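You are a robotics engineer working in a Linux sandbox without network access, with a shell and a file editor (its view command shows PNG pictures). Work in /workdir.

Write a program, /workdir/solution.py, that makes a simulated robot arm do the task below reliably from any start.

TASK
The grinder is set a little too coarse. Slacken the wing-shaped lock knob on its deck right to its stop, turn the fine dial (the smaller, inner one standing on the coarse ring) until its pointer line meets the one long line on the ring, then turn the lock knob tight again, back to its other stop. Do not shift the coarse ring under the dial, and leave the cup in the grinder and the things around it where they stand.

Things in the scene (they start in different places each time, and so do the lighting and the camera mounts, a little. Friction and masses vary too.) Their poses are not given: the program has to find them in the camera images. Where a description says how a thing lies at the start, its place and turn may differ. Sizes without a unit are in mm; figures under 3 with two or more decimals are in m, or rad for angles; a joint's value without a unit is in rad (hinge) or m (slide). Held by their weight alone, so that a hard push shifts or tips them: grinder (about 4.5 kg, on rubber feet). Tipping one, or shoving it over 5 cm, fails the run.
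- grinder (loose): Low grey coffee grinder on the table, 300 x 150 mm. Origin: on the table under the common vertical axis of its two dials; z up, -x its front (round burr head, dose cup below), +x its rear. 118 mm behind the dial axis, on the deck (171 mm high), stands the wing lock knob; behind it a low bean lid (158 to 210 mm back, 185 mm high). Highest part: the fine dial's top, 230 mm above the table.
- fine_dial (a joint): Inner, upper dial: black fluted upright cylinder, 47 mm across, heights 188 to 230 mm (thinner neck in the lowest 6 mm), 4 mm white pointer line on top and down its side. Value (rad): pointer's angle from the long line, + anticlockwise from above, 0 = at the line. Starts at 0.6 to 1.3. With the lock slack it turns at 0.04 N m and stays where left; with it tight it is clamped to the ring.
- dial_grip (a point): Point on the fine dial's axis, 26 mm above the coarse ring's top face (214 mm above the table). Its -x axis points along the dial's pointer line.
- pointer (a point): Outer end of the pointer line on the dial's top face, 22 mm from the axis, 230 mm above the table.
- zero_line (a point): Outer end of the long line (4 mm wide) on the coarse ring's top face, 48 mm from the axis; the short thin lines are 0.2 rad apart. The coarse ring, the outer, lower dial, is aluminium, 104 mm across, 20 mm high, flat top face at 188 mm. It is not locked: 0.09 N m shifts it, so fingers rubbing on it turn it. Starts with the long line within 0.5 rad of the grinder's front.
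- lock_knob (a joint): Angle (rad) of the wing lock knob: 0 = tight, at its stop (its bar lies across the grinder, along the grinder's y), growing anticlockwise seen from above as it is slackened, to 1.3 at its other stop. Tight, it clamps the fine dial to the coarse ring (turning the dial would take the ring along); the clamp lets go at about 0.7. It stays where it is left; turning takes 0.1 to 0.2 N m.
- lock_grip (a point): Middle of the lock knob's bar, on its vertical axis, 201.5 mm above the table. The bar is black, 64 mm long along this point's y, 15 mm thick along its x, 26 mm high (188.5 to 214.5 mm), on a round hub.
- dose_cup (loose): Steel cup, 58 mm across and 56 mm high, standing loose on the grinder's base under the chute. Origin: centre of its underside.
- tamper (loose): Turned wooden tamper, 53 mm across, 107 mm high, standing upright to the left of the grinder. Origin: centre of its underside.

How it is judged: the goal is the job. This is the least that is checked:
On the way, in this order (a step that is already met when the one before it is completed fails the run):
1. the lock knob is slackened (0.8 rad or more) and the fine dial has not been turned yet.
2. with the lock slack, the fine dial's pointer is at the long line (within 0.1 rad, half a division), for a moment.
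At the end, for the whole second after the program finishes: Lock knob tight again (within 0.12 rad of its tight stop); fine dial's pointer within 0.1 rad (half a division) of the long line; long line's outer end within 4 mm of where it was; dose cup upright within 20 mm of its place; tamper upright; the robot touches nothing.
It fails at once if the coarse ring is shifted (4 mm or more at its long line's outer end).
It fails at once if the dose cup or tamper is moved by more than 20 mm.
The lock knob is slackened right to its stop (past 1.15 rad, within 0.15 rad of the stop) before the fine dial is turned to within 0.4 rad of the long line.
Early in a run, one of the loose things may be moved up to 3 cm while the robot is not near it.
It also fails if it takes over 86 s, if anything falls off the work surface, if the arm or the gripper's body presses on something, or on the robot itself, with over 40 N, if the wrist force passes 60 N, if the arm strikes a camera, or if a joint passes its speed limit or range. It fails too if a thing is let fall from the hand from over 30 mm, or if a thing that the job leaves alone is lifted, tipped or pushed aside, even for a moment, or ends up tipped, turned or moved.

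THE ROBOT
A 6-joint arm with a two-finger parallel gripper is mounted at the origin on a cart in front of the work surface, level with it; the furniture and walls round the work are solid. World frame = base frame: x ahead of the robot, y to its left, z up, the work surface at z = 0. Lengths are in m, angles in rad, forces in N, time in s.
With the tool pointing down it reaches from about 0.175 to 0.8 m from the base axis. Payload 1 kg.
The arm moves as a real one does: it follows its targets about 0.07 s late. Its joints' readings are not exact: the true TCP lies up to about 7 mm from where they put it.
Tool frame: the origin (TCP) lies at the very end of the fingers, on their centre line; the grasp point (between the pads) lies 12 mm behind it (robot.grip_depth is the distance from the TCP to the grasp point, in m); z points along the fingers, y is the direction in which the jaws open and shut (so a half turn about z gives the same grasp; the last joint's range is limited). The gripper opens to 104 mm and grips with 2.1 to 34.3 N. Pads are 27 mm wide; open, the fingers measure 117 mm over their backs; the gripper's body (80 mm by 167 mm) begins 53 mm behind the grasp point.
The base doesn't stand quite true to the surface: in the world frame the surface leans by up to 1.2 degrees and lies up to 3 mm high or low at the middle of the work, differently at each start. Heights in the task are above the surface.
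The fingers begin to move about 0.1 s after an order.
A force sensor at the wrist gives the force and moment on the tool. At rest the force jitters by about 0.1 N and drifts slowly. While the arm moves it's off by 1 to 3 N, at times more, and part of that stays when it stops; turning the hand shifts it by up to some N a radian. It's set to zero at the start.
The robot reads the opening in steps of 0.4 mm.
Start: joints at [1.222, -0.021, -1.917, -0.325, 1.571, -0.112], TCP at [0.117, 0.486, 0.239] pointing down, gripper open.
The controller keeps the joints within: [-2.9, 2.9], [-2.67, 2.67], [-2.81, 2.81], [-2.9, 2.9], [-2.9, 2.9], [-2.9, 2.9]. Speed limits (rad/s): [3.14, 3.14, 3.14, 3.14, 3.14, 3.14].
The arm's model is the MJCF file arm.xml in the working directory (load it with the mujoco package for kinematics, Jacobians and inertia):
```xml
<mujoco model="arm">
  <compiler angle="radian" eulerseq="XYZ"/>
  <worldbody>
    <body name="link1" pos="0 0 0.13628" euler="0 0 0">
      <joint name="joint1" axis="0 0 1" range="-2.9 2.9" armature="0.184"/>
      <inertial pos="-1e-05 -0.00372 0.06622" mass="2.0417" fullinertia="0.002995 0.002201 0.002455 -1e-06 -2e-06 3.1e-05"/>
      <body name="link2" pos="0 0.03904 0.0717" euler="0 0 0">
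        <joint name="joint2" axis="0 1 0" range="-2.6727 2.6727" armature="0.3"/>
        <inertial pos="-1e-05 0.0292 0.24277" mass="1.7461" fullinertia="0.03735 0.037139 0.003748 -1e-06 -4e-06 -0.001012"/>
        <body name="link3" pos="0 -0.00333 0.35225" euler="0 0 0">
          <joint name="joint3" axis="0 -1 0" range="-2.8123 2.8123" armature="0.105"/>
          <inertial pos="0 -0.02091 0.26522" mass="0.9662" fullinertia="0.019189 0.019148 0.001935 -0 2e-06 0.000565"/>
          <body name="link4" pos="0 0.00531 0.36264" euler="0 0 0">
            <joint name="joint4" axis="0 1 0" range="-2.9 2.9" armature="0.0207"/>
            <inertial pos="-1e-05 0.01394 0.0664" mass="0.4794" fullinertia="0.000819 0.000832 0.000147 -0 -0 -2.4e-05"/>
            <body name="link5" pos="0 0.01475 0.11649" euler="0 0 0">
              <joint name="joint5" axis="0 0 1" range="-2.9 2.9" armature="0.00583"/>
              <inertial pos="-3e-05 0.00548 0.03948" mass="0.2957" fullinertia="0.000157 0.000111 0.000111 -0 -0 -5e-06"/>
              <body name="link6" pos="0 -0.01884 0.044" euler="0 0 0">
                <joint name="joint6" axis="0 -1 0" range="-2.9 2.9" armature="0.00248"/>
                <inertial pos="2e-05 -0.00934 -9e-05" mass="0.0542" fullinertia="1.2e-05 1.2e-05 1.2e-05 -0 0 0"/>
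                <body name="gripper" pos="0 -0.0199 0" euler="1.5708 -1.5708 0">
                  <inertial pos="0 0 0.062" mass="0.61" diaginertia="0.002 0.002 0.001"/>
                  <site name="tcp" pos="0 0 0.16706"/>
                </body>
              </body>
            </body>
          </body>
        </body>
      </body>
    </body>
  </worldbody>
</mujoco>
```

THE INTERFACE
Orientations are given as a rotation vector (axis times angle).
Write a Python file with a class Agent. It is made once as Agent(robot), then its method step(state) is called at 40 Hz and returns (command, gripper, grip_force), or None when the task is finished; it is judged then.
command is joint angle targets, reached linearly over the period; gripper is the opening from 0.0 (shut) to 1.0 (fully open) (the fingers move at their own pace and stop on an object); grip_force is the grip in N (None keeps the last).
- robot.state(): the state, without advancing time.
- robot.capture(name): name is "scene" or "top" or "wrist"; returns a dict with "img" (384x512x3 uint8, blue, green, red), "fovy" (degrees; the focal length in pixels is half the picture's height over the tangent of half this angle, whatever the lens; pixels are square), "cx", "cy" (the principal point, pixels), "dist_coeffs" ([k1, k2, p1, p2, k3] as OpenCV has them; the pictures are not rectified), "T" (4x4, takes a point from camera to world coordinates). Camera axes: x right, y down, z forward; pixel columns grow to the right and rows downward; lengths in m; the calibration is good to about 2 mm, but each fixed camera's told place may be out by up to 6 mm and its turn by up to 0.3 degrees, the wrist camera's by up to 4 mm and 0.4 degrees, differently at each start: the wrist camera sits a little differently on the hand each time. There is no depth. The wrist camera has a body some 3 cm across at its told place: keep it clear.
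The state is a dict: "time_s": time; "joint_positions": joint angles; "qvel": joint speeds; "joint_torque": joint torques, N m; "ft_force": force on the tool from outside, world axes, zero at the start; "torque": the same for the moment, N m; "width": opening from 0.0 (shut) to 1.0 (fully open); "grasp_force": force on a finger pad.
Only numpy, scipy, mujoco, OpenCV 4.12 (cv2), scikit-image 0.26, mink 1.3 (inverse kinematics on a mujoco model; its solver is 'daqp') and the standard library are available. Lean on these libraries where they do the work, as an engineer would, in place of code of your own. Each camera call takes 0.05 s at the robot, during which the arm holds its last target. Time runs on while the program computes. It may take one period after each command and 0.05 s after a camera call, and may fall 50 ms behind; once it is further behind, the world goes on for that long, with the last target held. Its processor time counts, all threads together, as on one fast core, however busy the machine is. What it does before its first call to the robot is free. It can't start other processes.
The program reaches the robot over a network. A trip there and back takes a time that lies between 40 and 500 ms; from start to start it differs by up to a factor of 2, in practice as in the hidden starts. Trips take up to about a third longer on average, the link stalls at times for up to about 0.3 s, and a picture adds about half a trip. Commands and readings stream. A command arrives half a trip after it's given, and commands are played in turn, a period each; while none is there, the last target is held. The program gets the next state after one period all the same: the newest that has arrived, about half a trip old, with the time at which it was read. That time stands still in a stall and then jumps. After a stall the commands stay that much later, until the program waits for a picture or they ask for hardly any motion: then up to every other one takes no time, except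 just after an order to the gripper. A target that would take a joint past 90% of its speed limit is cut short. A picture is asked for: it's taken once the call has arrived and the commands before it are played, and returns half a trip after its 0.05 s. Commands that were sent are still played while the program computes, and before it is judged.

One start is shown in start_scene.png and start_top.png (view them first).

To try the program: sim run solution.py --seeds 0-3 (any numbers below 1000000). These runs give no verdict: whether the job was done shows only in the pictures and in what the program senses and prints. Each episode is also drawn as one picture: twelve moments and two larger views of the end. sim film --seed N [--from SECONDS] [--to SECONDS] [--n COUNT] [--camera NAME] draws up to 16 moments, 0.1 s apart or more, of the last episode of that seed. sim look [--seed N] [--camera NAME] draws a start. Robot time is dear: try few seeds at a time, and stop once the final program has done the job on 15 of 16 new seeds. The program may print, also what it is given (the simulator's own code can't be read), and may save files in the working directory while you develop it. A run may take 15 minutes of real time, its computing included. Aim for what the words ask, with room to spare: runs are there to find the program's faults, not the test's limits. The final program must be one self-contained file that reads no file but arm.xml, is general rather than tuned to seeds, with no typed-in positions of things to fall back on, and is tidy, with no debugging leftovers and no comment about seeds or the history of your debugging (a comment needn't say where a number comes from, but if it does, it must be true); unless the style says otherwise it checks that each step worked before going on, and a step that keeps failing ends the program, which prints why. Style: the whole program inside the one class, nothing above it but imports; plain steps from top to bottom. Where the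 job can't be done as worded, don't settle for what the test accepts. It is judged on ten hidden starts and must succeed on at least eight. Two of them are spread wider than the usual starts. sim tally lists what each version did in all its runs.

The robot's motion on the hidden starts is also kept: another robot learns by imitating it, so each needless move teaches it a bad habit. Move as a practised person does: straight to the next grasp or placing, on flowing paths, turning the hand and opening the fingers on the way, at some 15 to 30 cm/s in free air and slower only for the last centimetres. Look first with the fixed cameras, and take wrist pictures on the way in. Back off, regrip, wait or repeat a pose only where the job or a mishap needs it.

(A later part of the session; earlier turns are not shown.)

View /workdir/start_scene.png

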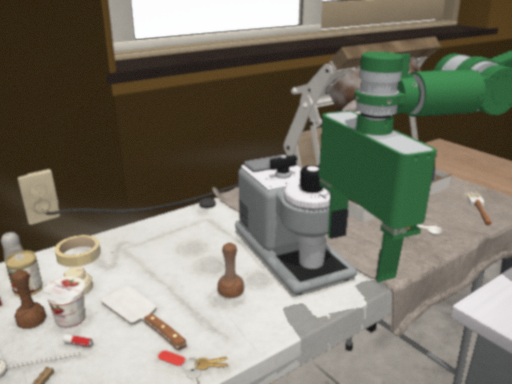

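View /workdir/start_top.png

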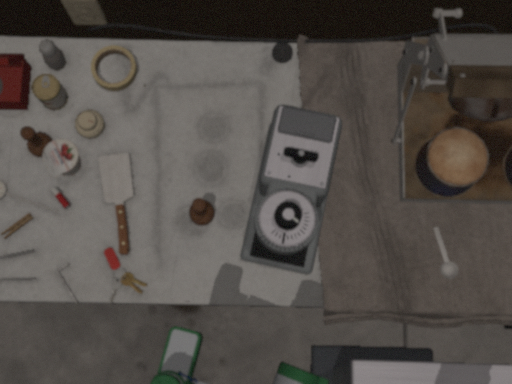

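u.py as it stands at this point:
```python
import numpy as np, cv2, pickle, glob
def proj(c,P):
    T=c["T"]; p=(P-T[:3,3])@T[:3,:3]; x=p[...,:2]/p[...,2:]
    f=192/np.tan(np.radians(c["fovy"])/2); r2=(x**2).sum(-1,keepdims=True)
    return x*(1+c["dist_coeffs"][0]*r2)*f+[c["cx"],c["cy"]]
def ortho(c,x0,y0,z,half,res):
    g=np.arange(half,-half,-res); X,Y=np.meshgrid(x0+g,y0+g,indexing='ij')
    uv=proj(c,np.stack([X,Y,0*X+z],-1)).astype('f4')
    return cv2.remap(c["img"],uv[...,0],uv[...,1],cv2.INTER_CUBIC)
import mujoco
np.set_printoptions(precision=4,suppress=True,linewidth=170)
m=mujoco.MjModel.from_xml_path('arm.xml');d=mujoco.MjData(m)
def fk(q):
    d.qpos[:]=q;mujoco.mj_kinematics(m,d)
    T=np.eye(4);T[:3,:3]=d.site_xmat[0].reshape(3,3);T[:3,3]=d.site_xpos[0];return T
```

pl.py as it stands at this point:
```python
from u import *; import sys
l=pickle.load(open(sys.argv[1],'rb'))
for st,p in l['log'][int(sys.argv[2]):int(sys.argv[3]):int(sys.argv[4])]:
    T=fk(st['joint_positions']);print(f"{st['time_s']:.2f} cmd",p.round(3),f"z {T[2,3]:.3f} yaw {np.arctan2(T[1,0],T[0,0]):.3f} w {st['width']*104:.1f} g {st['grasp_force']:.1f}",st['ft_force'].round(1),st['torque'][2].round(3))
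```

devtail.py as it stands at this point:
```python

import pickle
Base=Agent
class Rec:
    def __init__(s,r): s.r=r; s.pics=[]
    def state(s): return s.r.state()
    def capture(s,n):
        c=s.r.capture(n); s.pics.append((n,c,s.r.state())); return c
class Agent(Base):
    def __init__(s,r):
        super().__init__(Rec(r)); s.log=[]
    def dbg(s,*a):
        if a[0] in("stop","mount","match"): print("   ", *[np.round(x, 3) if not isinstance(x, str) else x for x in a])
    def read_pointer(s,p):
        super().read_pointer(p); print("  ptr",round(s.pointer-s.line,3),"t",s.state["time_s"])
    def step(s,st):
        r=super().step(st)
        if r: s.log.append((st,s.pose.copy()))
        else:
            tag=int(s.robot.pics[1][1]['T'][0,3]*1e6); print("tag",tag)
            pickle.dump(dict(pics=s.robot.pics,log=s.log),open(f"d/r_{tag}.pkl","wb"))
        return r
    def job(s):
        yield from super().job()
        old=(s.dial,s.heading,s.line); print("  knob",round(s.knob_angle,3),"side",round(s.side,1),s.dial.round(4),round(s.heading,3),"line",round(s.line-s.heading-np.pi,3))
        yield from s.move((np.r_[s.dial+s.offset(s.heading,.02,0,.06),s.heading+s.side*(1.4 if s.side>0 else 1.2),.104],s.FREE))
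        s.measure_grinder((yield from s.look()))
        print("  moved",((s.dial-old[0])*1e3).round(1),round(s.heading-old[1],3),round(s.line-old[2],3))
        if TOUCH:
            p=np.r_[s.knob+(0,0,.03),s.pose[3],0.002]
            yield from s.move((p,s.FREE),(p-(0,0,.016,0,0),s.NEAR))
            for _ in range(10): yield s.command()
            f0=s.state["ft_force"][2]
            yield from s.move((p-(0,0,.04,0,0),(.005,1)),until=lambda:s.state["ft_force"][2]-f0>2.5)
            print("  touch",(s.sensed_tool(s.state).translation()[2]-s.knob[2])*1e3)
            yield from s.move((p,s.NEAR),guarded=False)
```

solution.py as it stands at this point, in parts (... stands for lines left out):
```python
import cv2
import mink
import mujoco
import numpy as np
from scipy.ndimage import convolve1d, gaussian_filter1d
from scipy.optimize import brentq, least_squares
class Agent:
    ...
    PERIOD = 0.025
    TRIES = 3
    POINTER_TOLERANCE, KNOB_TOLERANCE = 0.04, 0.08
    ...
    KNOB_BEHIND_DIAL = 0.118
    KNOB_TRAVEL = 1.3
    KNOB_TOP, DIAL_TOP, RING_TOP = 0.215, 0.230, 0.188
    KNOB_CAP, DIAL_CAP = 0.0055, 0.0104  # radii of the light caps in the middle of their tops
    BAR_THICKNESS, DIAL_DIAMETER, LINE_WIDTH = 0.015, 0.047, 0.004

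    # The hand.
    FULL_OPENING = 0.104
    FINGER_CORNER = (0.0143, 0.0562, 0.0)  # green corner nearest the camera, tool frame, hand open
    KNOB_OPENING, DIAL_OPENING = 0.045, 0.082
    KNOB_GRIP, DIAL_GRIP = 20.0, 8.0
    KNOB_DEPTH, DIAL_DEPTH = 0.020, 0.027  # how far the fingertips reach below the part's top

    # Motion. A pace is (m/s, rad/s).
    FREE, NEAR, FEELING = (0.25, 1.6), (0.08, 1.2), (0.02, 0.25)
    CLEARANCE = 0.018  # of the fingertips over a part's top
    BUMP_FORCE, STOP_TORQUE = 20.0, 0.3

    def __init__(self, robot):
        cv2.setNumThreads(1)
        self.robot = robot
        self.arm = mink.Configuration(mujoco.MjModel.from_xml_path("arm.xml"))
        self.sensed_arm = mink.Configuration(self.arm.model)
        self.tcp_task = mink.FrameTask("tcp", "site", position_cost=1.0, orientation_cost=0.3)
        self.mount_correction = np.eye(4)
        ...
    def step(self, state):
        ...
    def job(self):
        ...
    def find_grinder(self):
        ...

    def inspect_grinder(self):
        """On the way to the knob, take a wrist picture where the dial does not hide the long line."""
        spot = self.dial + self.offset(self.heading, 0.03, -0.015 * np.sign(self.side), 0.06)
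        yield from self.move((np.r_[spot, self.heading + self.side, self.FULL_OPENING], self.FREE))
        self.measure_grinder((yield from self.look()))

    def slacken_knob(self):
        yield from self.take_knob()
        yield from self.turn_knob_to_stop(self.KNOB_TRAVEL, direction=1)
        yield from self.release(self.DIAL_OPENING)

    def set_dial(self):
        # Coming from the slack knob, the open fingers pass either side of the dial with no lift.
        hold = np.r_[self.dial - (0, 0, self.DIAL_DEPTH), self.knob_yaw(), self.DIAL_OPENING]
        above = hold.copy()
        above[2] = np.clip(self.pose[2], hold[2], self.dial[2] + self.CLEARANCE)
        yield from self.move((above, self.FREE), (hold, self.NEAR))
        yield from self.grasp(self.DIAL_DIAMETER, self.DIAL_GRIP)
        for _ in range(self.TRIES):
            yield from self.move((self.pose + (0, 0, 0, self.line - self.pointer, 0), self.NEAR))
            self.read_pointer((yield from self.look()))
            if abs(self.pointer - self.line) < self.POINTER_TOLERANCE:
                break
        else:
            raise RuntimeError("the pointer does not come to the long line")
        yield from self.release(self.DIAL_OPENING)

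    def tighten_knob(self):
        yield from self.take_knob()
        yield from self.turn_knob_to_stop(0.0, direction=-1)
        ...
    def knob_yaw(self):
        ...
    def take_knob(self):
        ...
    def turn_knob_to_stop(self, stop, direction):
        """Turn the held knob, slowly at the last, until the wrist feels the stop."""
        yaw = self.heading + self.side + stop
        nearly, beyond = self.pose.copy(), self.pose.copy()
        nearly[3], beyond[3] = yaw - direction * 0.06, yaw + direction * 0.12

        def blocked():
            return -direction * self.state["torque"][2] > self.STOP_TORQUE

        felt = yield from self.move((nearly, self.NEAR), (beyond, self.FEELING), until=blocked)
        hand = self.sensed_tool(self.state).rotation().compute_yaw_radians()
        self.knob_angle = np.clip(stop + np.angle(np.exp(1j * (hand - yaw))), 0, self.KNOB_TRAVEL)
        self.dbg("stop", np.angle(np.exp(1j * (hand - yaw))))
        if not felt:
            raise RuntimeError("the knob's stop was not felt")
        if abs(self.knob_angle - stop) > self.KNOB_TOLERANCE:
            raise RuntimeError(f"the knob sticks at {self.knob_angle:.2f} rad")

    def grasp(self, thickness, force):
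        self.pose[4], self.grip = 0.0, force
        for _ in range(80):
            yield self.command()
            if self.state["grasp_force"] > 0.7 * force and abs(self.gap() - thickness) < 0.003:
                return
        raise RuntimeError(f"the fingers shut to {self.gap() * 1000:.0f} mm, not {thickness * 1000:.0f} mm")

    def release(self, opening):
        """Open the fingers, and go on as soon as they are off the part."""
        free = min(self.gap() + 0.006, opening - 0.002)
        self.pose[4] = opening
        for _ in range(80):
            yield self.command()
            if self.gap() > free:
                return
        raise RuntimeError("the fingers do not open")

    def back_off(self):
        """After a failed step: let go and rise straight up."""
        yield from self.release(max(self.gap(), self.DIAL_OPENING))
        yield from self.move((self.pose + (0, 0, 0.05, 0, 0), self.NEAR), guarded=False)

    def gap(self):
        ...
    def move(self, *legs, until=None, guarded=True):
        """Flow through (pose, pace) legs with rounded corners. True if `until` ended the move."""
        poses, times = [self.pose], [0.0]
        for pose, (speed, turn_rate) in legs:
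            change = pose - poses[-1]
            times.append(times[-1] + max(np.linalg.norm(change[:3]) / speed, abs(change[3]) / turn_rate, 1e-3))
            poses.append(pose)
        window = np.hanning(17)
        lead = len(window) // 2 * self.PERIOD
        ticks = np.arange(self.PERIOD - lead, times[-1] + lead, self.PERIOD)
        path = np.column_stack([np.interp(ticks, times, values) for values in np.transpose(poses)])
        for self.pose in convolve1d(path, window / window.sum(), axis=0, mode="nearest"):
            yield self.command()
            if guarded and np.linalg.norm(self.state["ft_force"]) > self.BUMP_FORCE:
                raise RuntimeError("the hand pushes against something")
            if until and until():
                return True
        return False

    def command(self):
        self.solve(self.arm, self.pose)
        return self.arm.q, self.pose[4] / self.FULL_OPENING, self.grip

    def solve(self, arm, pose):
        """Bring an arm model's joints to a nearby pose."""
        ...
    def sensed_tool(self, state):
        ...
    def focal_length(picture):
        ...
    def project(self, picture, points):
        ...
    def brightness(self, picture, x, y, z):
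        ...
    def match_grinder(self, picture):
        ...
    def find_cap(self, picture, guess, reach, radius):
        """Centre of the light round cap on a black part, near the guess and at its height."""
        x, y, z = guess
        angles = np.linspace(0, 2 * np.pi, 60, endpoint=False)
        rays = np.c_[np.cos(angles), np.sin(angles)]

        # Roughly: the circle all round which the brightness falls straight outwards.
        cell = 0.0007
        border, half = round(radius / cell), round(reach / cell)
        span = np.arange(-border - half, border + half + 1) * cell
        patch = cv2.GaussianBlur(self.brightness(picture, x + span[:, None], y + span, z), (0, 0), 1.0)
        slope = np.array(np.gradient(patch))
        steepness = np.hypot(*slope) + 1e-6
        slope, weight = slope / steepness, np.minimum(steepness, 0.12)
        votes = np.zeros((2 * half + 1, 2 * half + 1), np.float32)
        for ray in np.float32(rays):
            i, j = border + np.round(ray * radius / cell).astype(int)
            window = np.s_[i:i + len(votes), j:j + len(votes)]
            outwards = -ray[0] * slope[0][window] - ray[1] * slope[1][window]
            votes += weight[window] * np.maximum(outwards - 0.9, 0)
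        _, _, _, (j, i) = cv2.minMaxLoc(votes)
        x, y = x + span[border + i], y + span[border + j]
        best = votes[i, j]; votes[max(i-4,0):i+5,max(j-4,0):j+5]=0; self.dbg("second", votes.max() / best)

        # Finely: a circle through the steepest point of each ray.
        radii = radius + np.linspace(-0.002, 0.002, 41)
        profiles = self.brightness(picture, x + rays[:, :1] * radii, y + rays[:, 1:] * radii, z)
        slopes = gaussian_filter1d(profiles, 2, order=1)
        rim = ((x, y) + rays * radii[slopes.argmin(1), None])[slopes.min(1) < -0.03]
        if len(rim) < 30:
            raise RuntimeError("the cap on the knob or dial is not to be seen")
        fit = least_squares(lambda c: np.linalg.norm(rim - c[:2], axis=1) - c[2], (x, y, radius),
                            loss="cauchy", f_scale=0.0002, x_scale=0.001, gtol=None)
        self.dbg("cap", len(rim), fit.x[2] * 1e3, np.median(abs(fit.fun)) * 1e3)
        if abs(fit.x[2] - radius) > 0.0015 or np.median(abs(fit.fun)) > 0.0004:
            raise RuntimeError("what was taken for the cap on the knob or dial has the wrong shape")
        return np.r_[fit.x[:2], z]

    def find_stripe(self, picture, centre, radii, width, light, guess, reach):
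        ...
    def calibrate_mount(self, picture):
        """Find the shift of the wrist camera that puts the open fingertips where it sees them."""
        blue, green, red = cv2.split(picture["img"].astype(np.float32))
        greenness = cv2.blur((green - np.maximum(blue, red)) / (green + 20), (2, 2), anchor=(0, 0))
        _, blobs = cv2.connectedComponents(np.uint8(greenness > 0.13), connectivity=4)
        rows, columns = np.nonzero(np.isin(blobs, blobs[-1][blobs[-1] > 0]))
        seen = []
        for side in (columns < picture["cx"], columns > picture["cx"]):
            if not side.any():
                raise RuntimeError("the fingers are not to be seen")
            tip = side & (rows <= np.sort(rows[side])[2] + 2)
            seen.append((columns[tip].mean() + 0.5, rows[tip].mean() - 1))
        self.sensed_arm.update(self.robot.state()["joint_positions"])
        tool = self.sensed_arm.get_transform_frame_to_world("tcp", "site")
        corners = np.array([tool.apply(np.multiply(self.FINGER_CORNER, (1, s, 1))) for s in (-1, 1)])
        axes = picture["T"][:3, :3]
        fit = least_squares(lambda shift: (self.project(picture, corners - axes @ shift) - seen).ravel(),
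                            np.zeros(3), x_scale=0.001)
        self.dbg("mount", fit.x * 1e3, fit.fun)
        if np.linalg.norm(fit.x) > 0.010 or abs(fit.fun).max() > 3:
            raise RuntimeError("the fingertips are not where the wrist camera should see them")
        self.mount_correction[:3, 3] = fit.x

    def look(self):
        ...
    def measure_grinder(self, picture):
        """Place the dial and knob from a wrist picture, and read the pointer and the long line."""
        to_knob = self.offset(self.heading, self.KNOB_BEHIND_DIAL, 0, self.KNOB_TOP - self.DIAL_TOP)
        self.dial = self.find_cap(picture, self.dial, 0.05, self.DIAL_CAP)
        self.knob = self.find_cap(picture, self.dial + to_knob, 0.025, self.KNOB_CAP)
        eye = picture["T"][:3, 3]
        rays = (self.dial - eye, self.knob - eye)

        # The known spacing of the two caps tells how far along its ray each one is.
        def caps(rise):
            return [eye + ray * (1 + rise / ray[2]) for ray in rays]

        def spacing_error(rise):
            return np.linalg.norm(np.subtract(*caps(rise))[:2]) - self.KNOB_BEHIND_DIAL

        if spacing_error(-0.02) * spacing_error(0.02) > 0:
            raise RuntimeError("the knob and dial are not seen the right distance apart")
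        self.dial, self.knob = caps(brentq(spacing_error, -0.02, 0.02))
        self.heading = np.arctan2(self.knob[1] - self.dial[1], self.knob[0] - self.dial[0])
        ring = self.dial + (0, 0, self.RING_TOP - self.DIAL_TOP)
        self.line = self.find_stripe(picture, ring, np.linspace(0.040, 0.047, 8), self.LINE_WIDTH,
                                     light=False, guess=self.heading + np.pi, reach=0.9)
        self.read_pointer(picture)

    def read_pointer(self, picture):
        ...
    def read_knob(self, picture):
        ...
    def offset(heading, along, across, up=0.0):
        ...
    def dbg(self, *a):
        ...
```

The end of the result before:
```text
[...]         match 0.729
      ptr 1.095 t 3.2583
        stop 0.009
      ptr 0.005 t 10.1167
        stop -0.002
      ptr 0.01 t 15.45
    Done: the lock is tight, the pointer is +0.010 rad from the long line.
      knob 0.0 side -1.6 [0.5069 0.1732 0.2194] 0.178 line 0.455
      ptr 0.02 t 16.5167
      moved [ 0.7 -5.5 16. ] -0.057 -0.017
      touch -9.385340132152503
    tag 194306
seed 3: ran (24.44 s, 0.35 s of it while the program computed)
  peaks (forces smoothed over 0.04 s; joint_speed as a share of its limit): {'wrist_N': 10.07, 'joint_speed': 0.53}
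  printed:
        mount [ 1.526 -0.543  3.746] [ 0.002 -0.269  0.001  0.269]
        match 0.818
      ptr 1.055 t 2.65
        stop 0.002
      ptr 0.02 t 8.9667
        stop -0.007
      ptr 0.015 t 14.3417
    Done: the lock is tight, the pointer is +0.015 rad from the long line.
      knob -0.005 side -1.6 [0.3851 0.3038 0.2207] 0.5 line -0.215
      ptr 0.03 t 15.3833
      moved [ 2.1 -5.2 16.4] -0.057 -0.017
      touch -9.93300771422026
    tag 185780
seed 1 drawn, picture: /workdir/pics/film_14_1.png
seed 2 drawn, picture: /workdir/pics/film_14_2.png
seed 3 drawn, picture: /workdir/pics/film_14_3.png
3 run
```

```bash
cd /workdir; python -c "
from u import *
L=[pickle.load(open(f,'rb')) for f in sorted(glob.glob('d/r_*'))]
cv2.imwrite('a.png',np.hstack([np.vstack([p[1]['img'] for p in l['pics'][2:]]) for l in L]))"; python pl.py d/r_194306.pkl 110 560 4
```

View /workdir/a.png

```text
3.67 cmd [ 0.546  0.195  0.281 -1.374  0.096] z 0.290 yaw -1.368 w 103.9 g 0.0 [-0.6 -0.6  0.4] -0.0
3.76 cmd [ 0.564  0.195  0.267 -1.378  0.084] z 0.288 yaw -1.368 w 103.5 g 0.0 [-1.4  0.1  0.8] -0.007
3.88 cmd [ 0.583  0.195  0.252 -1.383  0.071] z 0.279 yaw -1.372 w 99.7 g 0.0 [-1.7 -0.   0.6] 0.012
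3.98 cmd [ 0.603  0.194  0.237 -1.388  0.058] z 0.265 yaw -1.375 w 91.3 g 0.0 [ 0.7  1.  -0. ] 0.013
4.08 cmd [ 0.617  0.194  0.224 -1.392  0.049] z 0.251 yaw -1.380 w 80.2 g 0.0 [ 1.2 -0.6 -0.7] -0.001
4.17 cmd [ 0.623  0.194  0.214 -1.393  0.045] z 0.237 yaw -1.385 w 68.4 g 0.0 [-2.3  0.7  0.3] -0.001
4.28 cmd [ 0.623  0.194  0.206 -1.393  0.045] z 0.222 yaw -1.390 w 55.4 g 0.0 [0.8 0.3 0.5] 0.002
4.38 cmd [ 0.623  0.194  0.198 -1.393  0.045] z 0.213 yaw -1.395 w 47.4 g 0.0 [ 0.  -0.8 -0.1] -0.008
4.47 cmd [ 0.623  0.194  0.191 -1.393  0.045] z 0.207 yaw -1.394 w 45.5 g 0.0 [-0.6  0.4  0.7] -0.004
4.55 cmd [ 0.623  0.194  0.186 -1.393  0.045] z 0.201 yaw -1.392 w 45.1 g 0.0 [-0.1  0.  -0. ] -0.013
4.66 cmd [ 0.623  0.194  0.184 -1.393  0.045] z 0.192 yaw -1.391 w 45.1 g 0.0 [-0.2 -0.1  0.4] 0.014
4.73 cmd [ 0.623  0.194  0.184 -1.393  0.   ] z 0.187 yaw -1.391 w 45.1 g 0.0 [ 0.6 -0.1  0.5] 0.001
4.73 cmd [ 0.623  0.194  0.184 -1.393  0.   ] z 0.187 yaw -1.391 w 45.1 g 0.0 [ 0.6 -0.1  0.5] 0.001
4.97 cmd [ 0.623  0.194  0.184 -1.393  0.   ] z 0.185 yaw -1.392 w 45.1 g 0.0 [-0.4 -0.3 -0.2] 0.01
5.08 cmd [ 0.623  0.194  0.184 -1.393  0.   ] z 0.185 yaw -1.392 w 44.7 g 0.0 [-0.2  0.1 -0. ] 0.003
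5.17 cmd [ 0.623  0.194  0.184 -1.393  0.   ] z 0.185 yaw -1.393 w 25.2 g 0.0 [-0.2  0.1 -0.1] 0.008
5.28 cmd [ 0.623  0.194  0.184 -1.392  0.   ] z 0.185 yaw -1.390 w 14.9 g 20.0 [ 1.8  0.2 -0.2] 0.03
5.38 cmd [ 0.623  0.194  0.184 -1.371  0.   ] z 0.185 yaw -1.390 w 14.9 g 20.0 [ 1.9  0.7 -0.4] 0.073
5.48 cmd [ 0.623  0.194  0.184 -1.297  0.   ] z 0.185 yaw -1.391 w 14.9 g 20.0 [ 1.7  0.9 -0.4] 0.118
5.58 cmd [ 0.623  0.194  0.184 -1.183  0.   ] z 0.185 yaw -1.390 w 14.9 g 20.0 [ 1.7  0.9 -0. ] 0.028
5.67 cmd [ 0.623  0.194  0.184 -1.063  0.   ] z 0.185 yaw -1.372 w 14.9 g 20.0 [ 2.8  0.4 -0.6] -0.116
5.77 cmd [ 0.623  0.194  0.184 -0.943  0.   ] z 0.185 yaw -1.307 w 14.9 g 20.0 [ 3.6  0.2 -0.3] -0.13
5.88 cmd [ 0.623  0.194  0.184 -0.823  0.   ] z 0.185 yaw -1.179 w 14.9 g 20.0 [ 5.1  0.2 -1.5] -0.138
5.95 cmd [ 0.623  0.194  0.184 -0.703  0.   ] z 0.185 yaw -1.100 w 14.9 g 20.0 [ 5.   1.5 -2.7] -0.145
6.08 cmd [ 0.623  0.194  0.184 -0.583  0.   ] z 0.185 yaw -0.940 w 14.9 g 20.0 [ 5.1  1.8 -2. ] -0.164
6.15 cmd [ 0.623  0.194  0.184 -0.463  0.   ] z 0.185 yaw -0.860 w 14.9 g 20.0 [ 6.2  2.8 -2.5] -0.156
6.26 cmd [ 0.623  0.194  0.184 -0.343  0.   ] z 0.185 yaw -0.730 w 14.9 g 20.0 [ 6.9  0.6 -2.2] -0.158
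6.37 cmd [ 0.623  0.194  0.184 -0.231  0.   ] z 0.185 yaw -0.600 w 14.9 g 20.0 [ 7.4  3.5 -3. ] -0.172
6.47 cmd [ 0.623  0.194  0.184 -0.155  0.   ] z 0.185 yaw -0.480 w 14.9 g 20.0 [ 8.2  3.1 -2.8] -0.175
6.58 cmd [ 0.623  0.194  0.184 -0.118  0.   ] z 0.185 yaw -0.341 w 14.9 g 20.0 [ 9.2  2.1 -3.8] -0.168
6.67 cmd [ 0.623  0.194  0.184 -0.093  0.   ] z 0.185 yaw -0.241 w 14.9 g 20.0 [ 8.7  2.3 -4.1] -0.156
6.77 cmd [ 0.623  0.194  0.184 -0.068  0.   ] z 0.185 yaw -0.171 w 14.9 g 20.0 [10.2  3.  -3.6] -0.142
6.88 cmd [ 0.623  0.194  0.184 -0.043  0.   ] z 0.185 yaw -0.127 w 14.9 g 20.0 [ 9.5  2.6 -2.5] -0.155
6.97 cmd [ 0.623  0.194  0.184 -0.018  0.   ] z 0.185 yaw -0.100 w 14.9 g 20.0 [ 8.9  2.4 -3.2] -0.152
7.08 cmd [ 0.623  0.194  0.184 -0.005  0.082] z 0.185 yaw -0.079 w 14.9 g 20.2 [ 9.4  3.3 -3.2] -0.607
7.17 cmd [ 0.623  0.194  0.184 -0.005  0.082] z 0.185 yaw -0.058 w 15.3 g 20.5 [ 7.2  3.  -0.6] -0.669
7.28 cmd [ 0.623  0.194  0.184 -0.005  0.082] z 0.185 yaw -0.032 w 16.0 g 21.3 [4.9 1.8 1.6] -0.821
7.37 cmd [ 0.623  0.194  0.184 -0.005  0.082] z 0.185 yaw -0.020 w 16.0 g 21.6 [3.9 2.5 1.6] -0.834
7.47 cmd [ 0.623  0.194  0.184 -0.005  0.082] z 0.183 yaw -0.006 w 36.3 g 0.0 [-0.3 -0.7  0.5] -0.024
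7.57 cmd [ 0.618  0.193  0.185 -0.009  0.082] z 0.183 yaw -0.005 w 61.5 g 0.0 [-0.6  0.6  0.7] -0.017
7.67 cmd [ 0.603  0.191  0.186 -0.02   0.082] z 0.183 yaw -0.005 w 79.8 g 0.0 [ 0.1 -0.7 -0.2] -0.007
7.76 cmd [ 0.58   0.186  0.187 -0.038  0.082] z 0.183 yaw -0.005 w 81.7 g 0.0 [-0.1 -0.5 -0.5] -0.001
7.88 cmd [ 0.556  0.182  0.189 -0.056  0.082] z 0.184 yaw -0.010 w 82.1 g 0.0 [ 0.2 -0.8  0. ] 0.006
7.97 cmd [ 0.532  0.178  0.191 -0.074  0.082] z 0.185 yaw -0.022 w 82.1 g 0.0 [-0.1 -0.3  0.5] -0.003
8.05 cmd [ 0.514  0.174  0.192 -0.088  0.082] z 0.186 yaw -0.035 w 82.1 g 0.0 [0.1 0.4 0.9] -0.01
8.18 cmd [ 0.507  0.173  0.192 -0.093  0.082] z 0.189 yaw -0.059 w 82.1 g 0.0 [-0.2 -0.7  0.2] 0.009
8.27 cmd [ 0.507  0.173  0.192 -0.093  0.   ] z 0.191 yaw -0.076 w 82.1 g 0.0 [-1.2  0.3 -0.5] 0.005
8.37 cmd [ 0.507  0.173  0.192 -0.093  0.   ] z 0.192 yaw -0.090 w 82.1 g 0.0 [-1.1 -0.4  0.2] 0.01
8.47 cmd [ 0.507  0.173  0.192 -0.093  0.   ] z 0.193 yaw -0.095 w 82.1 g 0.0 [ 0.3 -0.8  0.3] -0.014
8.57 cmd [ 0.507  0.173  0.192 -0.093  0.   ] z 0.192 yaw -0.095 w 81.7 g 0.0 [-0.  -0.4 -0.5] 0.01
8.67 cmd [ 0.507  0.173  0.192 -0.093  0.   ] z 0.192 yaw -0.095 w 64.2 g 0.0 [-0.  -0.6 -0.1] 0.008
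8.78 cmd [ 0.507  0.173  0.192 -0.093  0.   ] z 0.193 yaw -0.094 w 46.6 g 8.0 [ 1.8  0.6 -1.1] -0.004
8.87 cmd [ 0.507  0.173  0.192 -0.106  0.   ] z 0.193 yaw -0.094 w 46.6 g 8.0 [ 2.1  0.8 -1.2] -0.021
8.98 cmd [ 0.507  0.173  0.192 -0.166  0.   ] z 0.193 yaw -0.094 w 46.6 g 8.0 [ 2.   0.8 -1.3] -0.026
9.07 cmd [ 0.507  0.173  0.192 -0.273  0.   ] z 0.193 yaw -0.094 w 46.6 g 8.0 [ 2.   0.6 -1.3] -0.004
9.17 cmd [ 0.507  0.173  0.192 -0.393  0.   ] z 0.193 yaw -0.111 w 46.6 g 8.0 [ 1.9  0.2 -1.5] 0.057
9.28 cmd [ 0.507  0.173  0.192 -0.513  0.   ] z 0.193 yaw -0.188 w 46.6 g 8.0 [ 2.2  0.9 -1.6] 0.059
9.38 cmd [ 0.507  0.173  0.192 -0.633  0.   ] z 0.193 yaw -0.299 w 46.6 g 8.0 [ 1.7  1.3 -0.6] 0.059
9.47 cmd [ 0.507  0.173  0.192 -0.753  0.   ] z 0.193 yaw -0.418 w 46.6 g 8.0 [ 2.3  1.5 -1. ] 0.073
9.57 cmd [ 0.507  0.173  0.192 -0.873  0.   ] z 0.192 yaw -0.538 w 46.6 g 8.0 [ 2.1  0.6 -1.2] 0.074
9.62 cmd [ 0.507  0.173  0.192 -0.993  0.   ] z 0.192 yaw -0.588 w 46.6 g 8.0 [ 1.1  1.1 -1. ] 0.067
9.78 cmd [ 0.507  0.173  0.192 -1.104  0.   ] z 0.192 yaw -0.778 w 46.6 g 8.0 [ 1.1  0.6 -0.4] 0.059
9.88 cmd [ 0.507  0.173  0.192 -1.171  0.   ] z 0.192 yaw -0.898 w 46.6 g 8.0 [ 0.9  1.6 -0.8] 0.06
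9.97 cmd [ 0.507  0.173  0.192 -1.188  0.   ] z 0.192 yaw -1.007 w 46.6 g 8.0 [1.2 0.5 0.9] 0.086
10.07 cmd [ 0.507  0.173  0.192 -1.188  0.   ] z 0.192 yaw -1.116 w 46.6 g 8.0 [ 1.7  0.9 -0.8] 0.044
10.41 cmd [ 0.507  0.173  0.192 -1.188  0.082] z 0.192 yaw -1.186 w 46.6 g 8.0 [ 2.1  1.5 -0.6] 0.043
10.51 cmd [ 0.507  0.173  0.192 -1.188  0.082] z 0.192 yaw -1.186 w 46.6 g 8.0 [ 2.3  1.4 -0.7] 0.047
10.62 cmd [ 0.507  0.173  0.192 -1.188  0.082] z 0.192 yaw -1.188 w 58.4 g 0.0 [ 0.1 -0.1 -0.3] -0.013
10.69 cmd [ 0.507  0.173  0.194 -1.188  0.082] z 0.192 yaw -1.187 w 75.6 g 0.0 [0.4 0.3 0.2] -0.002
10.81 cmd [ 0.507  0.173  0.203 -1.188  0.082] z 0.192 yaw -1.188 w 81.4 g 0.0 [ 0.3  0.1 -0.1] 0.011
10.88 cmd [ 0.508  0.174  0.221 -1.173  0.081] z 0.193 yaw -1.188 w 81.7 g 0.0 [-0.4 -0.6 -0.3] 0.009
11.00 cmd [ 0.517  0.175  0.233 -1.097  0.079] z 0.201 yaw -1.188 w 82.1 g 0.0 [-0.3 -0.2 -1.1] -0.008
11.11 cmd [ 0.532  0.178  0.234 -0.956  0.074] z 0.221 yaw -1.170 w 81.7 g 0.0 [-2.5  0.3  1.1] -0.02
11.21 cmd [ 0.548  0.181  0.232 -0.796  0.069] z 0.235 yaw -1.086 w 80.6 g 0.0 [-0.1 -0.8  2. ] -0.012
11.31 cmd [ 0.565  0.184  0.23  -0.636  0.063] z 0.236 yaw -0.945 w 77.2 g 0.0 [-1.3 -0.9  0.4] -0.011
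11.41 cmd [ 0.582  0.187  0.228 -0.476  0.058] z 0.233 yaw -0.787 w 72.2 g 0.0 [ 0.4 -1.   1. ] 0.006
11.50 cmd [ 0.599  0.19   0.225 -0.317  0.053] z 0.231 yaw -0.637 w 67.6 g 0.0 [-0.9  0.1 -0.5] 0.006
11.61 cmd [ 0.614  0.192  0.222 -0.178  0.048] z 0.228 yaw -0.465 w 61.5 g 0.0 [-0.6  0.2 -0.9] -0.008
11.71 cmd [ 0.622  0.194  0.217 -0.106  0.045] z 0.226 yaw -0.306 w 56.1 g 0.0 [-0.   0.7  0.3] -0.008
11.80 cmd [ 0.623  0.194  0.21  -0.093  0.045] z 0.224 yaw -0.184 w 51.6 g 0.0 [-0.7 -0.1  1. ] 0.007
11.90 cmd [ 0.623  0.194  0.202 -0.093  0.045] z 0.218 yaw -0.113 w 47.4 g 0.0 [ 0.  -0.5  1. ] 0.001
12.02 cmd [ 0.623  0.194  0.194 -0.093  0.045] z 0.211 yaw -0.095 w 45.5 g 0.0 [-0.1 -0.3  0.1] 0.008
12.12 cmd [ 0.623  0.194  0.187 -0.093  0.045] z 0.202 yaw -0.093 w 45.1 g 0.0 [ 0.2 -0.1 -1. ] -0.002
12.21 cmd [ 0.623  0.194  0.185 -0.093  0.045] z 0.194 yaw -0.093 w 45.1 g 0.0 [ 0.6 -1.  -0.3] 0.002
12.31 cmd [ 0.623  0.194  0.184 -0.093  0.045] z 0.187 yaw -0.093 w 45.1 g 0.0 [ 0.4 -0.4 -0.4] 0.013
12.39 cmd [ 0.623  0.194  0.184 -0.093  0.   ] z 0.185 yaw -0.093 w 45.1 g 0.0 [-0.2 -0.3  0.1] -0.007
12.50 cmd [ 0.623  0.194  0.184 -0.093  0.   ] z 0.185 yaw -0.093 w 45.1 g 0.0 [-0.1 -0.8 -0.2] 0.003
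12.61 cmd [ 0.623  0.194  0.184 -0.093  0.   ] z 0.185 yaw -0.093 w 35.1 g 0.0 [-0.2 -0.7 -0.2] 0.002
12.71 cmd [ 0.623  0.194  0.184 -0.093  0.   ] z 0.185 yaw -0.093 w 14.9 g 20.0 [ 1.7  0.9 -0.5] 0.003
12.81 cmd [ 0.623  0.194  0.184 -0.099  0.   ] z 0.185 yaw -0.093 w 14.9 g 20.0 [ 1.2  0.9 -0.6] 0.013
12.91 cmd [ 0.623  0.194  0.184 -0.145  0.   ] z 0.185 yaw -0.093 w 14.9 g 20.0 [ 1.4  1.  -0.6] 0.007
12.99 cmd [ 0.623  0.194  0.184 -0.244  0.   ] z 0.185 yaw -0.099 w 14.9 g 20.0 [ 1.6  1.1 -0.3] 0.113
13.11 cmd [ 0.623  0.194  0.184 -0.363  0.   ] z 0.185 yaw -0.155 w 14.9 g 20.0 [ 2.2  1.5 -0.4] 0.13
13.20 cmd [ 0.623  0.194  0.184 -0.483  0.   ] z 0.185 yaw -0.245 w 14.9 g 20.0 [ 1.9  1.5 -0.9] 0.124
13.30 cmd [ 0.623  0.194  0.184 -0.603  0.   ] z 0.185 yaw -0.362 w 14.9 g 19.9 [ 1.4  2.6 -0.1] 0.126
13.41 cmd [ 0.623  0.194  0.184 -0.723  0.   ] z 0.185 yaw -0.492 w 14.9 g 19.9 [ 2.   1.8 -0.7] 0.131
13.52 cmd [ 0.623  0.194  0.184 -0.843  0.   ] z 0.185 yaw -0.622 w 14.9 g 19.9 [2.4 2.1 0. ] 0.125
13.61 cmd [ 0.623  0.194  0.184 -0.963  0.   ] z 0.185 yaw -0.732 w 14.9 g 19.9 [ 2.4  1.1 -0.1] 0.118
13.71 cmd [ 0.623  0.194  0.184 -1.083  0.   ] z 0.185 yaw -0.851 w 14.9 g 20.0 [ 2.   1.6 -0.3] 0.121
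13.80 cmd [ 0.623  0.194  0.184 -1.201  0.   ] z 0.185 yaw -0.962 w 14.9 g 20.0 [2.8 1.7 0.1] 0.121
13.91 cmd [ 0.623  0.194  0.184 -1.299  0.   ] z 0.185 yaw -1.091 w 14.9 g 20.0 [ 3.2  2.4 -0.1] 0.135
14.02 cmd [ 0.623  0.194  0.184 -1.353  0.   ] z 0.185 yaw -1.217 w 14.9 g 20.0 [ 2.8  1.4 -0.2] 0.137
14.11 cmd [ 0.623  0.194  0.184 -1.381  0.   ] z 0.185 yaw -1.299 w 14.9 g 20.1 [4.4 2.2 0.1] 0.115
14.20 cmd [ 0.623  0.194  0.184 -1.406  0.   ] z 0.185 yaw -1.349 w 14.9 g 20.1 [3.4 2.2 0. ] 0.116
14.31 cmd [ 0.623  0.194  0.184 -1.431  0.   ] z 0.185 yaw -1.381 w 14.9 g 20.1 [ 4.   3.2 -0.4] 0.114
14.41 cmd [ 0.623  0.194  0.184 -1.437  0.045] z 0.185 yaw -1.403 w 14.9 g 20.3 [ 4.1  2.7 -0.4] 0.629
14.51 cmd [ 0.623  0.194  0.184 -1.437  0.045] z 0.185 yaw -1.426 w 15.3 g 20.7 [ 3.9  2.9 -1. ] 0.735
14.60 cmd [ 0.623  0.194  0.184 -1.437  0.045] z 0.184 yaw -1.442 w 18.7 g 0.0 [-1.3  0.1  0.5] -0.005
14.71 cmd [ 0.623  0.194  0.185 -1.437  0.045] z 0.184 yaw -1.445 w 40.1 g 0.0 [ 0.   0.1 -0.5] -0.0
14.80 cmd [ 0.623  0.194  0.192 -1.437  0.045] z 0.184 yaw -1.444 w 44.3 g 0.0 [-0.8 -0.2 -0.4] -0.007
14.91 cmd [ 0.623  0.194  0.21  -1.437  0.045] z 0.184 yaw -1.441 w 45.1 g 0.0 [-0.5 -0.   0. ] 0.004
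15.00 cmd [ 0.623  0.194  0.234 -1.437  0.045] z 0.188 yaw -1.437 w 45.1 g 0.0 [-1.2  0.2 -1.2] 0.006
15.10 cmd [ 0.623  0.194  0.257 -1.437  0.045] z 0.206 yaw -1.437 w 45.1 g 0.0 [-1.9  1.1 -0.2] -0.001
```

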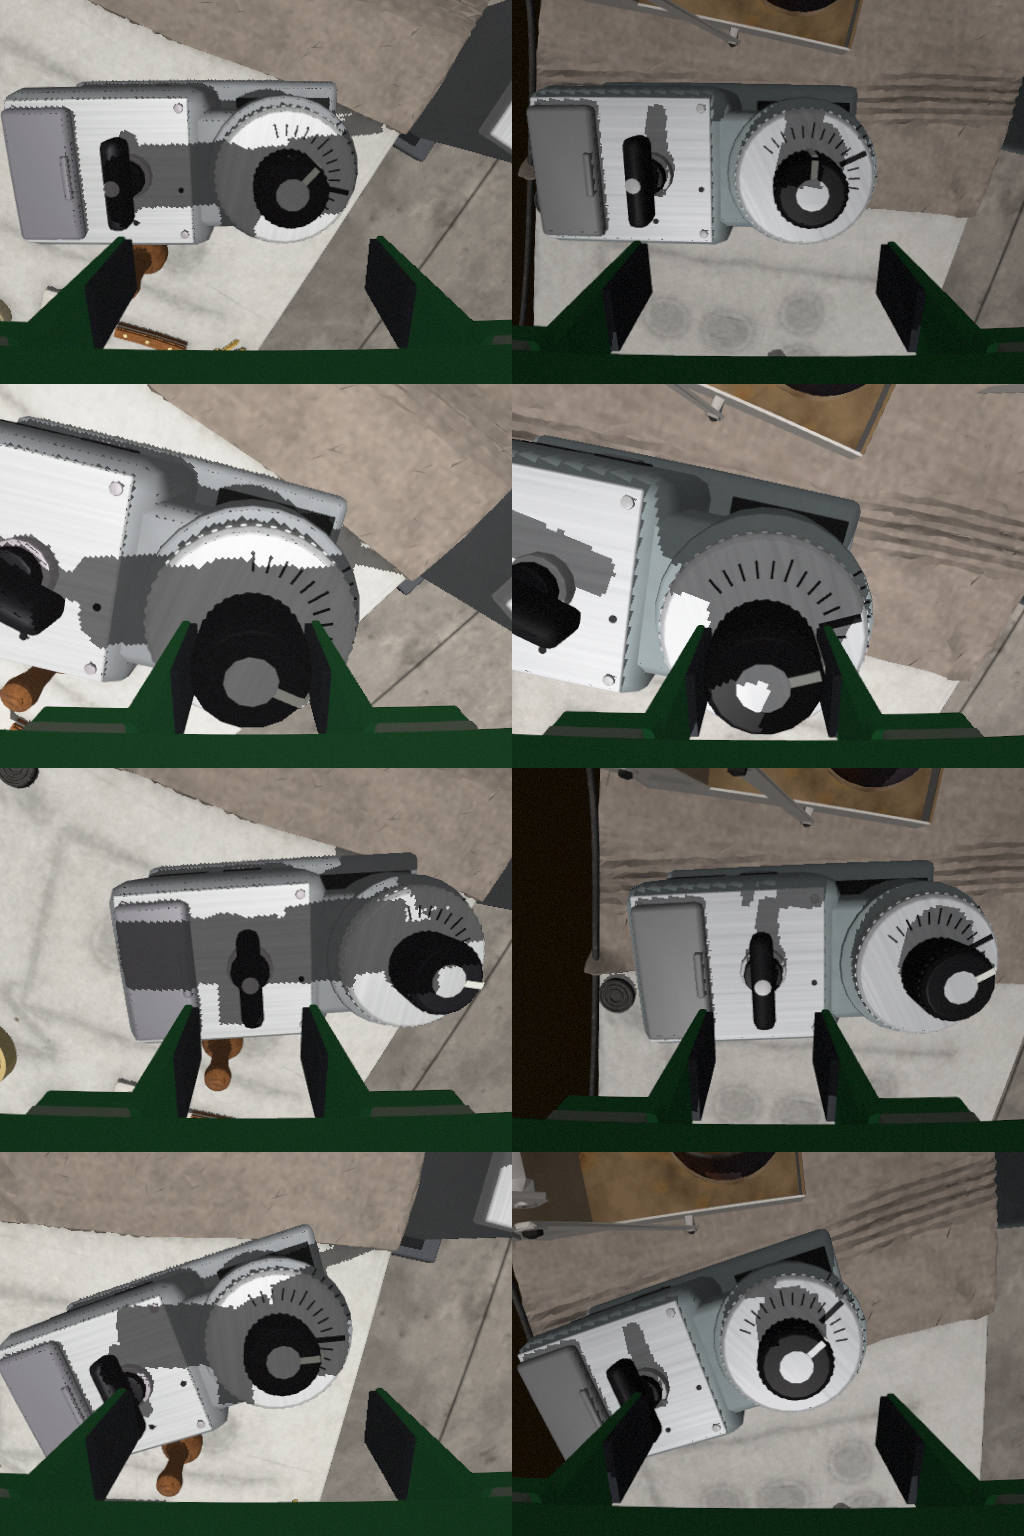

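```bash
cd /workdir; python - <<'E'
s=open('solution.py').read()
def rep(a,b):
    global s
    assert s.count(a)==1,a
    s=s.replace(a,b)
a=s.index('        spot = self.dial + self.offset'); b=s.index('    def slacken_knob')
s=s[:a]+'''        for _ in range(self.TRIES):
            expected = self.dial
            spot = expected + self.offset(self.heading, 0.03, -0.02 * np.sign(self.side), 0.06)
            yield from self.move((np.r_[spot, self.heading + self.side, self.FULL_OPENING], self.FREE))
            picture = yield from self.look()
            self.dial = self.find_cap(picture, expected, 0.055, self.DIAL_CAP)
            if np.linalg.norm(self.dial - expected) < 0.022:  # further off, a finger may hide the knob
                self.measure_grinder(picture)
                return
        raise RuntimeError("the grinder is never where it was last seen")

'''+s[b:]
rep('''        self.dial = self.find_cap(picture, self.dial, 0.05, self.DIAL_CAP)
''','')
rep('"""Place the dial and knob from a wrist picture, and read the pointer and the long line."""','"""In the picture the dial was found in: place knob and dial, read long line and pointer."""')
rep("if abs(fit.x[2] - radius) > 0.0015 or np.median(abs(fit.fun)) > 0.0004:","if abs(fit.x[2] / radius - 1) > 0.15 or np.sum(abs(fit.fun) < 0.0004) < 30:")
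rep('np.median(abs(fit.fun)) * 1e3)','np.sum(abs(fit.fun) < 0.0004))')
rep("yaw - direction * 0.06, yaw + direction * 0.12","yaw - direction * 0.06, yaw + direction * 0.06")
rep('''until=blocked)
''','''until=blocked)
        felt = felt or (yield from self.wait_for(blocked))
''')
a=s.index('    def grasp'); b=s.index('    def back_off')
s=s[:a]+'''    def grasp(self, thickness, force):
        def holding():
            return self.state["grasp_force"] > 0.7 * force and abs(self.gap() - thickness) < 0.003

        self.pose[4], self.grip = 0.0, force
        if not (yield from self.wait_for(holding)):
            raise RuntimeError(f"the fingers shut to {self.gap():.3f} m, not {thickness:.3f} m")

    def release(self, opening):
        """Open the fingers, and go on as soon as they are off the part."""
        free = min(self.gap() + 0.004, opening - 0.002)
        self.pose[4] = opening
        if not (yield from self.wait_for(lambda: self.gap() > free)):
            raise RuntimeError("the fingers do not open")

'''+s[b:]
a=s.index('        for self.pose in convolve1d'); b=s.index('    def command')
s=s[:a]+'''        give = np.zeros(5)
        for pose in convolve1d(path, window / window.sum(), axis=0, mode="nearest"):
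            if self.state["grasp_force"] > 1 and pose[4] == 0:  # holding a part: give way to side forces
                push = self.state["ft_force"][:2]
                give[:2] += self.GIVE * self.PERIOD * (push - np.clip(push, -1.5, 1.5))
            self.pose = pose + give
            yield self.command()
            if guarded and np.linalg.norm(self.state["ft_force"]) > self.BUMP_FORCE:
                raise RuntimeError("the hand pushes against something")
            if until and until():
                return True
        return False

    def wait_for(self, condition, patience=2.0):
        """Hold the pose until the readings, which arrive late, meet the condition."""
        for _ in range(round(patience / self.PERIOD)):
            yield self.command()
            if condition():
                return True
        return False

'''+s[b:]
rep("    BUMP_FORCE, STOP_TORQUE = 20.0, 0.3\n","    BUMP_FORCE, STOP_TORQUE = 20.0, 0.3\n    GIVE = 0.00025  # m/s for each N of side force\n")
rep("= 20.0, 8.0","= 18.0, 8.0")
rep("(0.0143, 0.0562, 0.0)","(0.0143, 0.0562, -0.005)")
rep("np.linalg.norm(fit.x) > 0.010","np.linalg.norm(fit.x) > 0.015")
open('solution.py','w').write(s)
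s=open('devtail.py').read()
rep("s.offset(s.heading,.02,0,.06),s.heading+s.side*(1.4 if s.side>0 else 1.2)","s.offset(s.heading,.03,-.02*np.sign(s.side),.06),s.heading+s.side")
rep("s.measure_grinder((yield from s.look()))","c=yield from s.look(); s.dial=s.find_cap(c,s.dial,.02,s.DIAL_CAP); s.measure_grinder(c)")
open('devtail.py','w').write(s)
E
cat > off2.py <<'E'
from u import *; import solution,time
class R:
    def state(s): return s.st
r=R()
for f in sorted(glob.glob('d/r_*')):
    l=pickle.load(open(f,'rb')); a=solution.Agent(r); P=l['pics']; r.st=P[0][2]; a.calibrate_mount(P[0][1])
    for i in (2,5):
        a.dial,a.heading=a.match_grinder(P[1][1])
        c={**P[i][1],'T':P[i][1]['T']@a.mount_correction}
        try: a.dial=a.find_cap(c,a.dial,.055,a.DIAL_CAP); a.measure_grinder(c); print(a.dial)
        except RuntimeError as e: print(e)
E
python off2.py | grep -v -E "stripe|match"
(cat solution.py devtail.py; echo TOUCH=1) > dev.py; sim run dev.py --seeds 4-7
```

```text
    mount [ 1.536  0.845 -1.058] [ 0.002 -0.269  0.001  0.269]
    second 0.335
    cap 57 10.242 57
    second 0.49
    cap 46 5.499 45
    second 0.288
    cap 57 10.441 57
[0.3851 0.3038 0.2259]
    second 0.342
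    cap 57 10.237 57
    second 0.725
    cap 45 5.112 23
what was taken for the cap on the knob or dial has the wrong shape
    mount [ 0.617 -1.529 -3.797] [-0.002  0.312 -0.001 -0.311]
    second 0.428
    cap 56 10.261 56
    second 0.36
    cap 48 5.438 47
    second 0.273
    cap 56 10.532 54
[0.5069 0.1732 0.2244]
    second 0.402
    cap 57 10.159 56
    second 0.762
    cap 49 5.494 28
what was taken for the cap on the knob or dial has the wrong shape
seed 4: ran (23.7 s, 0.39 s of it while the program computed)
  peaks (forces smoothed over 0.04 s; joint_speed as a share of its limit): {'wrist_N': 10.49, 'joint_speed': 0.55}
  printed:
        mount [ 0.879  3.42  -2.223] [ 0.001 -0.16   0.001  0.159]
        match 0.767
      ptr 1.25 t 2.8083
        stop -0.002
      ptr 0.015 t 9.9667
        stop -0.017
      ptr 0.01 t 15.675
    Done: the lock is tight, the pointer is +0.010 rad from the long line.
      knob -0.005 side 1.6 [0.4094 0.2593 0.2268] 0.016 line 0.465
      ptr 0.01 t 16.7
      moved [-0.  -0.   0.1] 0.0 -0.005
      touch 0.008664193816732002
    tag 232253
seed 5: ran (23.94 s, 0.36 s of it while the program computed)
  peaks (forces smoothed over 0.04 s; joint_speed as a share of its limit): {'wrist_N': 7.54, 'joint_speed': 0.53}
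  printed:
        mount [-0.119  4.398 -3.7  ] [-0.002  0.429 -0.002 -0.428]
        match 0.751
      ptr 0.965 t 3.2667
        stop 0.012
      ptr 0.01 t 9.9
        stop -0.003
      ptr -0.0 t 15.1917
    Done: the lock is tight, the pointer is -0.000 rad from the long line.
      knob 0.005 side -1.6 [0.5009 0.2286 0.2248] 0.282 line -0.125
      ptr -0.0 t 16.2333
      moved [-0.   0.  -0.1] -0.0 -0.0
      touch -3.2979537748706598
    tag 190346
seed 6: ran (23.27 s, 0.41 s of it while the program computed)
  peaks (forces smoothed over 0.04 s; joint_speed as a share of its limit): {'wrist_N': 9.97, 'joint_speed': 0.54}
  printed:
        mount [-0.255  1.055  2.447] [ 0.003 -0.543  0.003  0.543]
        match 0.743
      ptr 0.74 t 2.875
        stop 0.009
      ptr 0.01 t 9.225
        stop -0.005
      ptr 0.02 t 14.5917
    Done: the lock is tight, the pointer is +0.020 rad from the long line.
      knob 0.0 side -1.6 [0.4672 0.2972 0.2255] 0.242 line -0.45
      ptr 0.01 t 15.8167
      moved [ 0.1 -0.1  0.3] 0.0 0.005
      touch -1.3365281037303056
    tag 218502
seed 7: ran (24.11 s, 0.38 s of it while the program computed)
  peaks (forces smoothed over 0.04 s; joint_speed as a share of its limit): {'wrist_N': 9.38, 'joint_speed': 0.58}
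  printed:
        mount [3.025 1.593 0.877] [ 0.003 -0.431  0.001  0.429]
        match 0.748
      ptr 1.165 t 2.9417
        stop -0.002
      ptr -0.005 t 9.6
        stop -0.01
      ptr 0.01 t 15.6583
    Done: the lock is tight, the pointer is +0.010 rad from the long line.
      knob 0.0 side 1.6 [0.4729 0.3247 0.2264] -0.167 line 0.485
      ptr 0.005 t 16.8333
      moved [ 0.   0.1 -0.1] -0.0 -0.0
      touch -0.6172756907197041
    tag 201076
seed 4 drawn, picture: /workdir/pics/film_18_4.png
seed 5 drawn, picture: /workdir/pics/film_18_5.png
seed 6 drawn, picture: /workdir/pics/film_18_6.png
seed 7 drawn, picture: /workdir/pics/film_18_7.png
4 run
```

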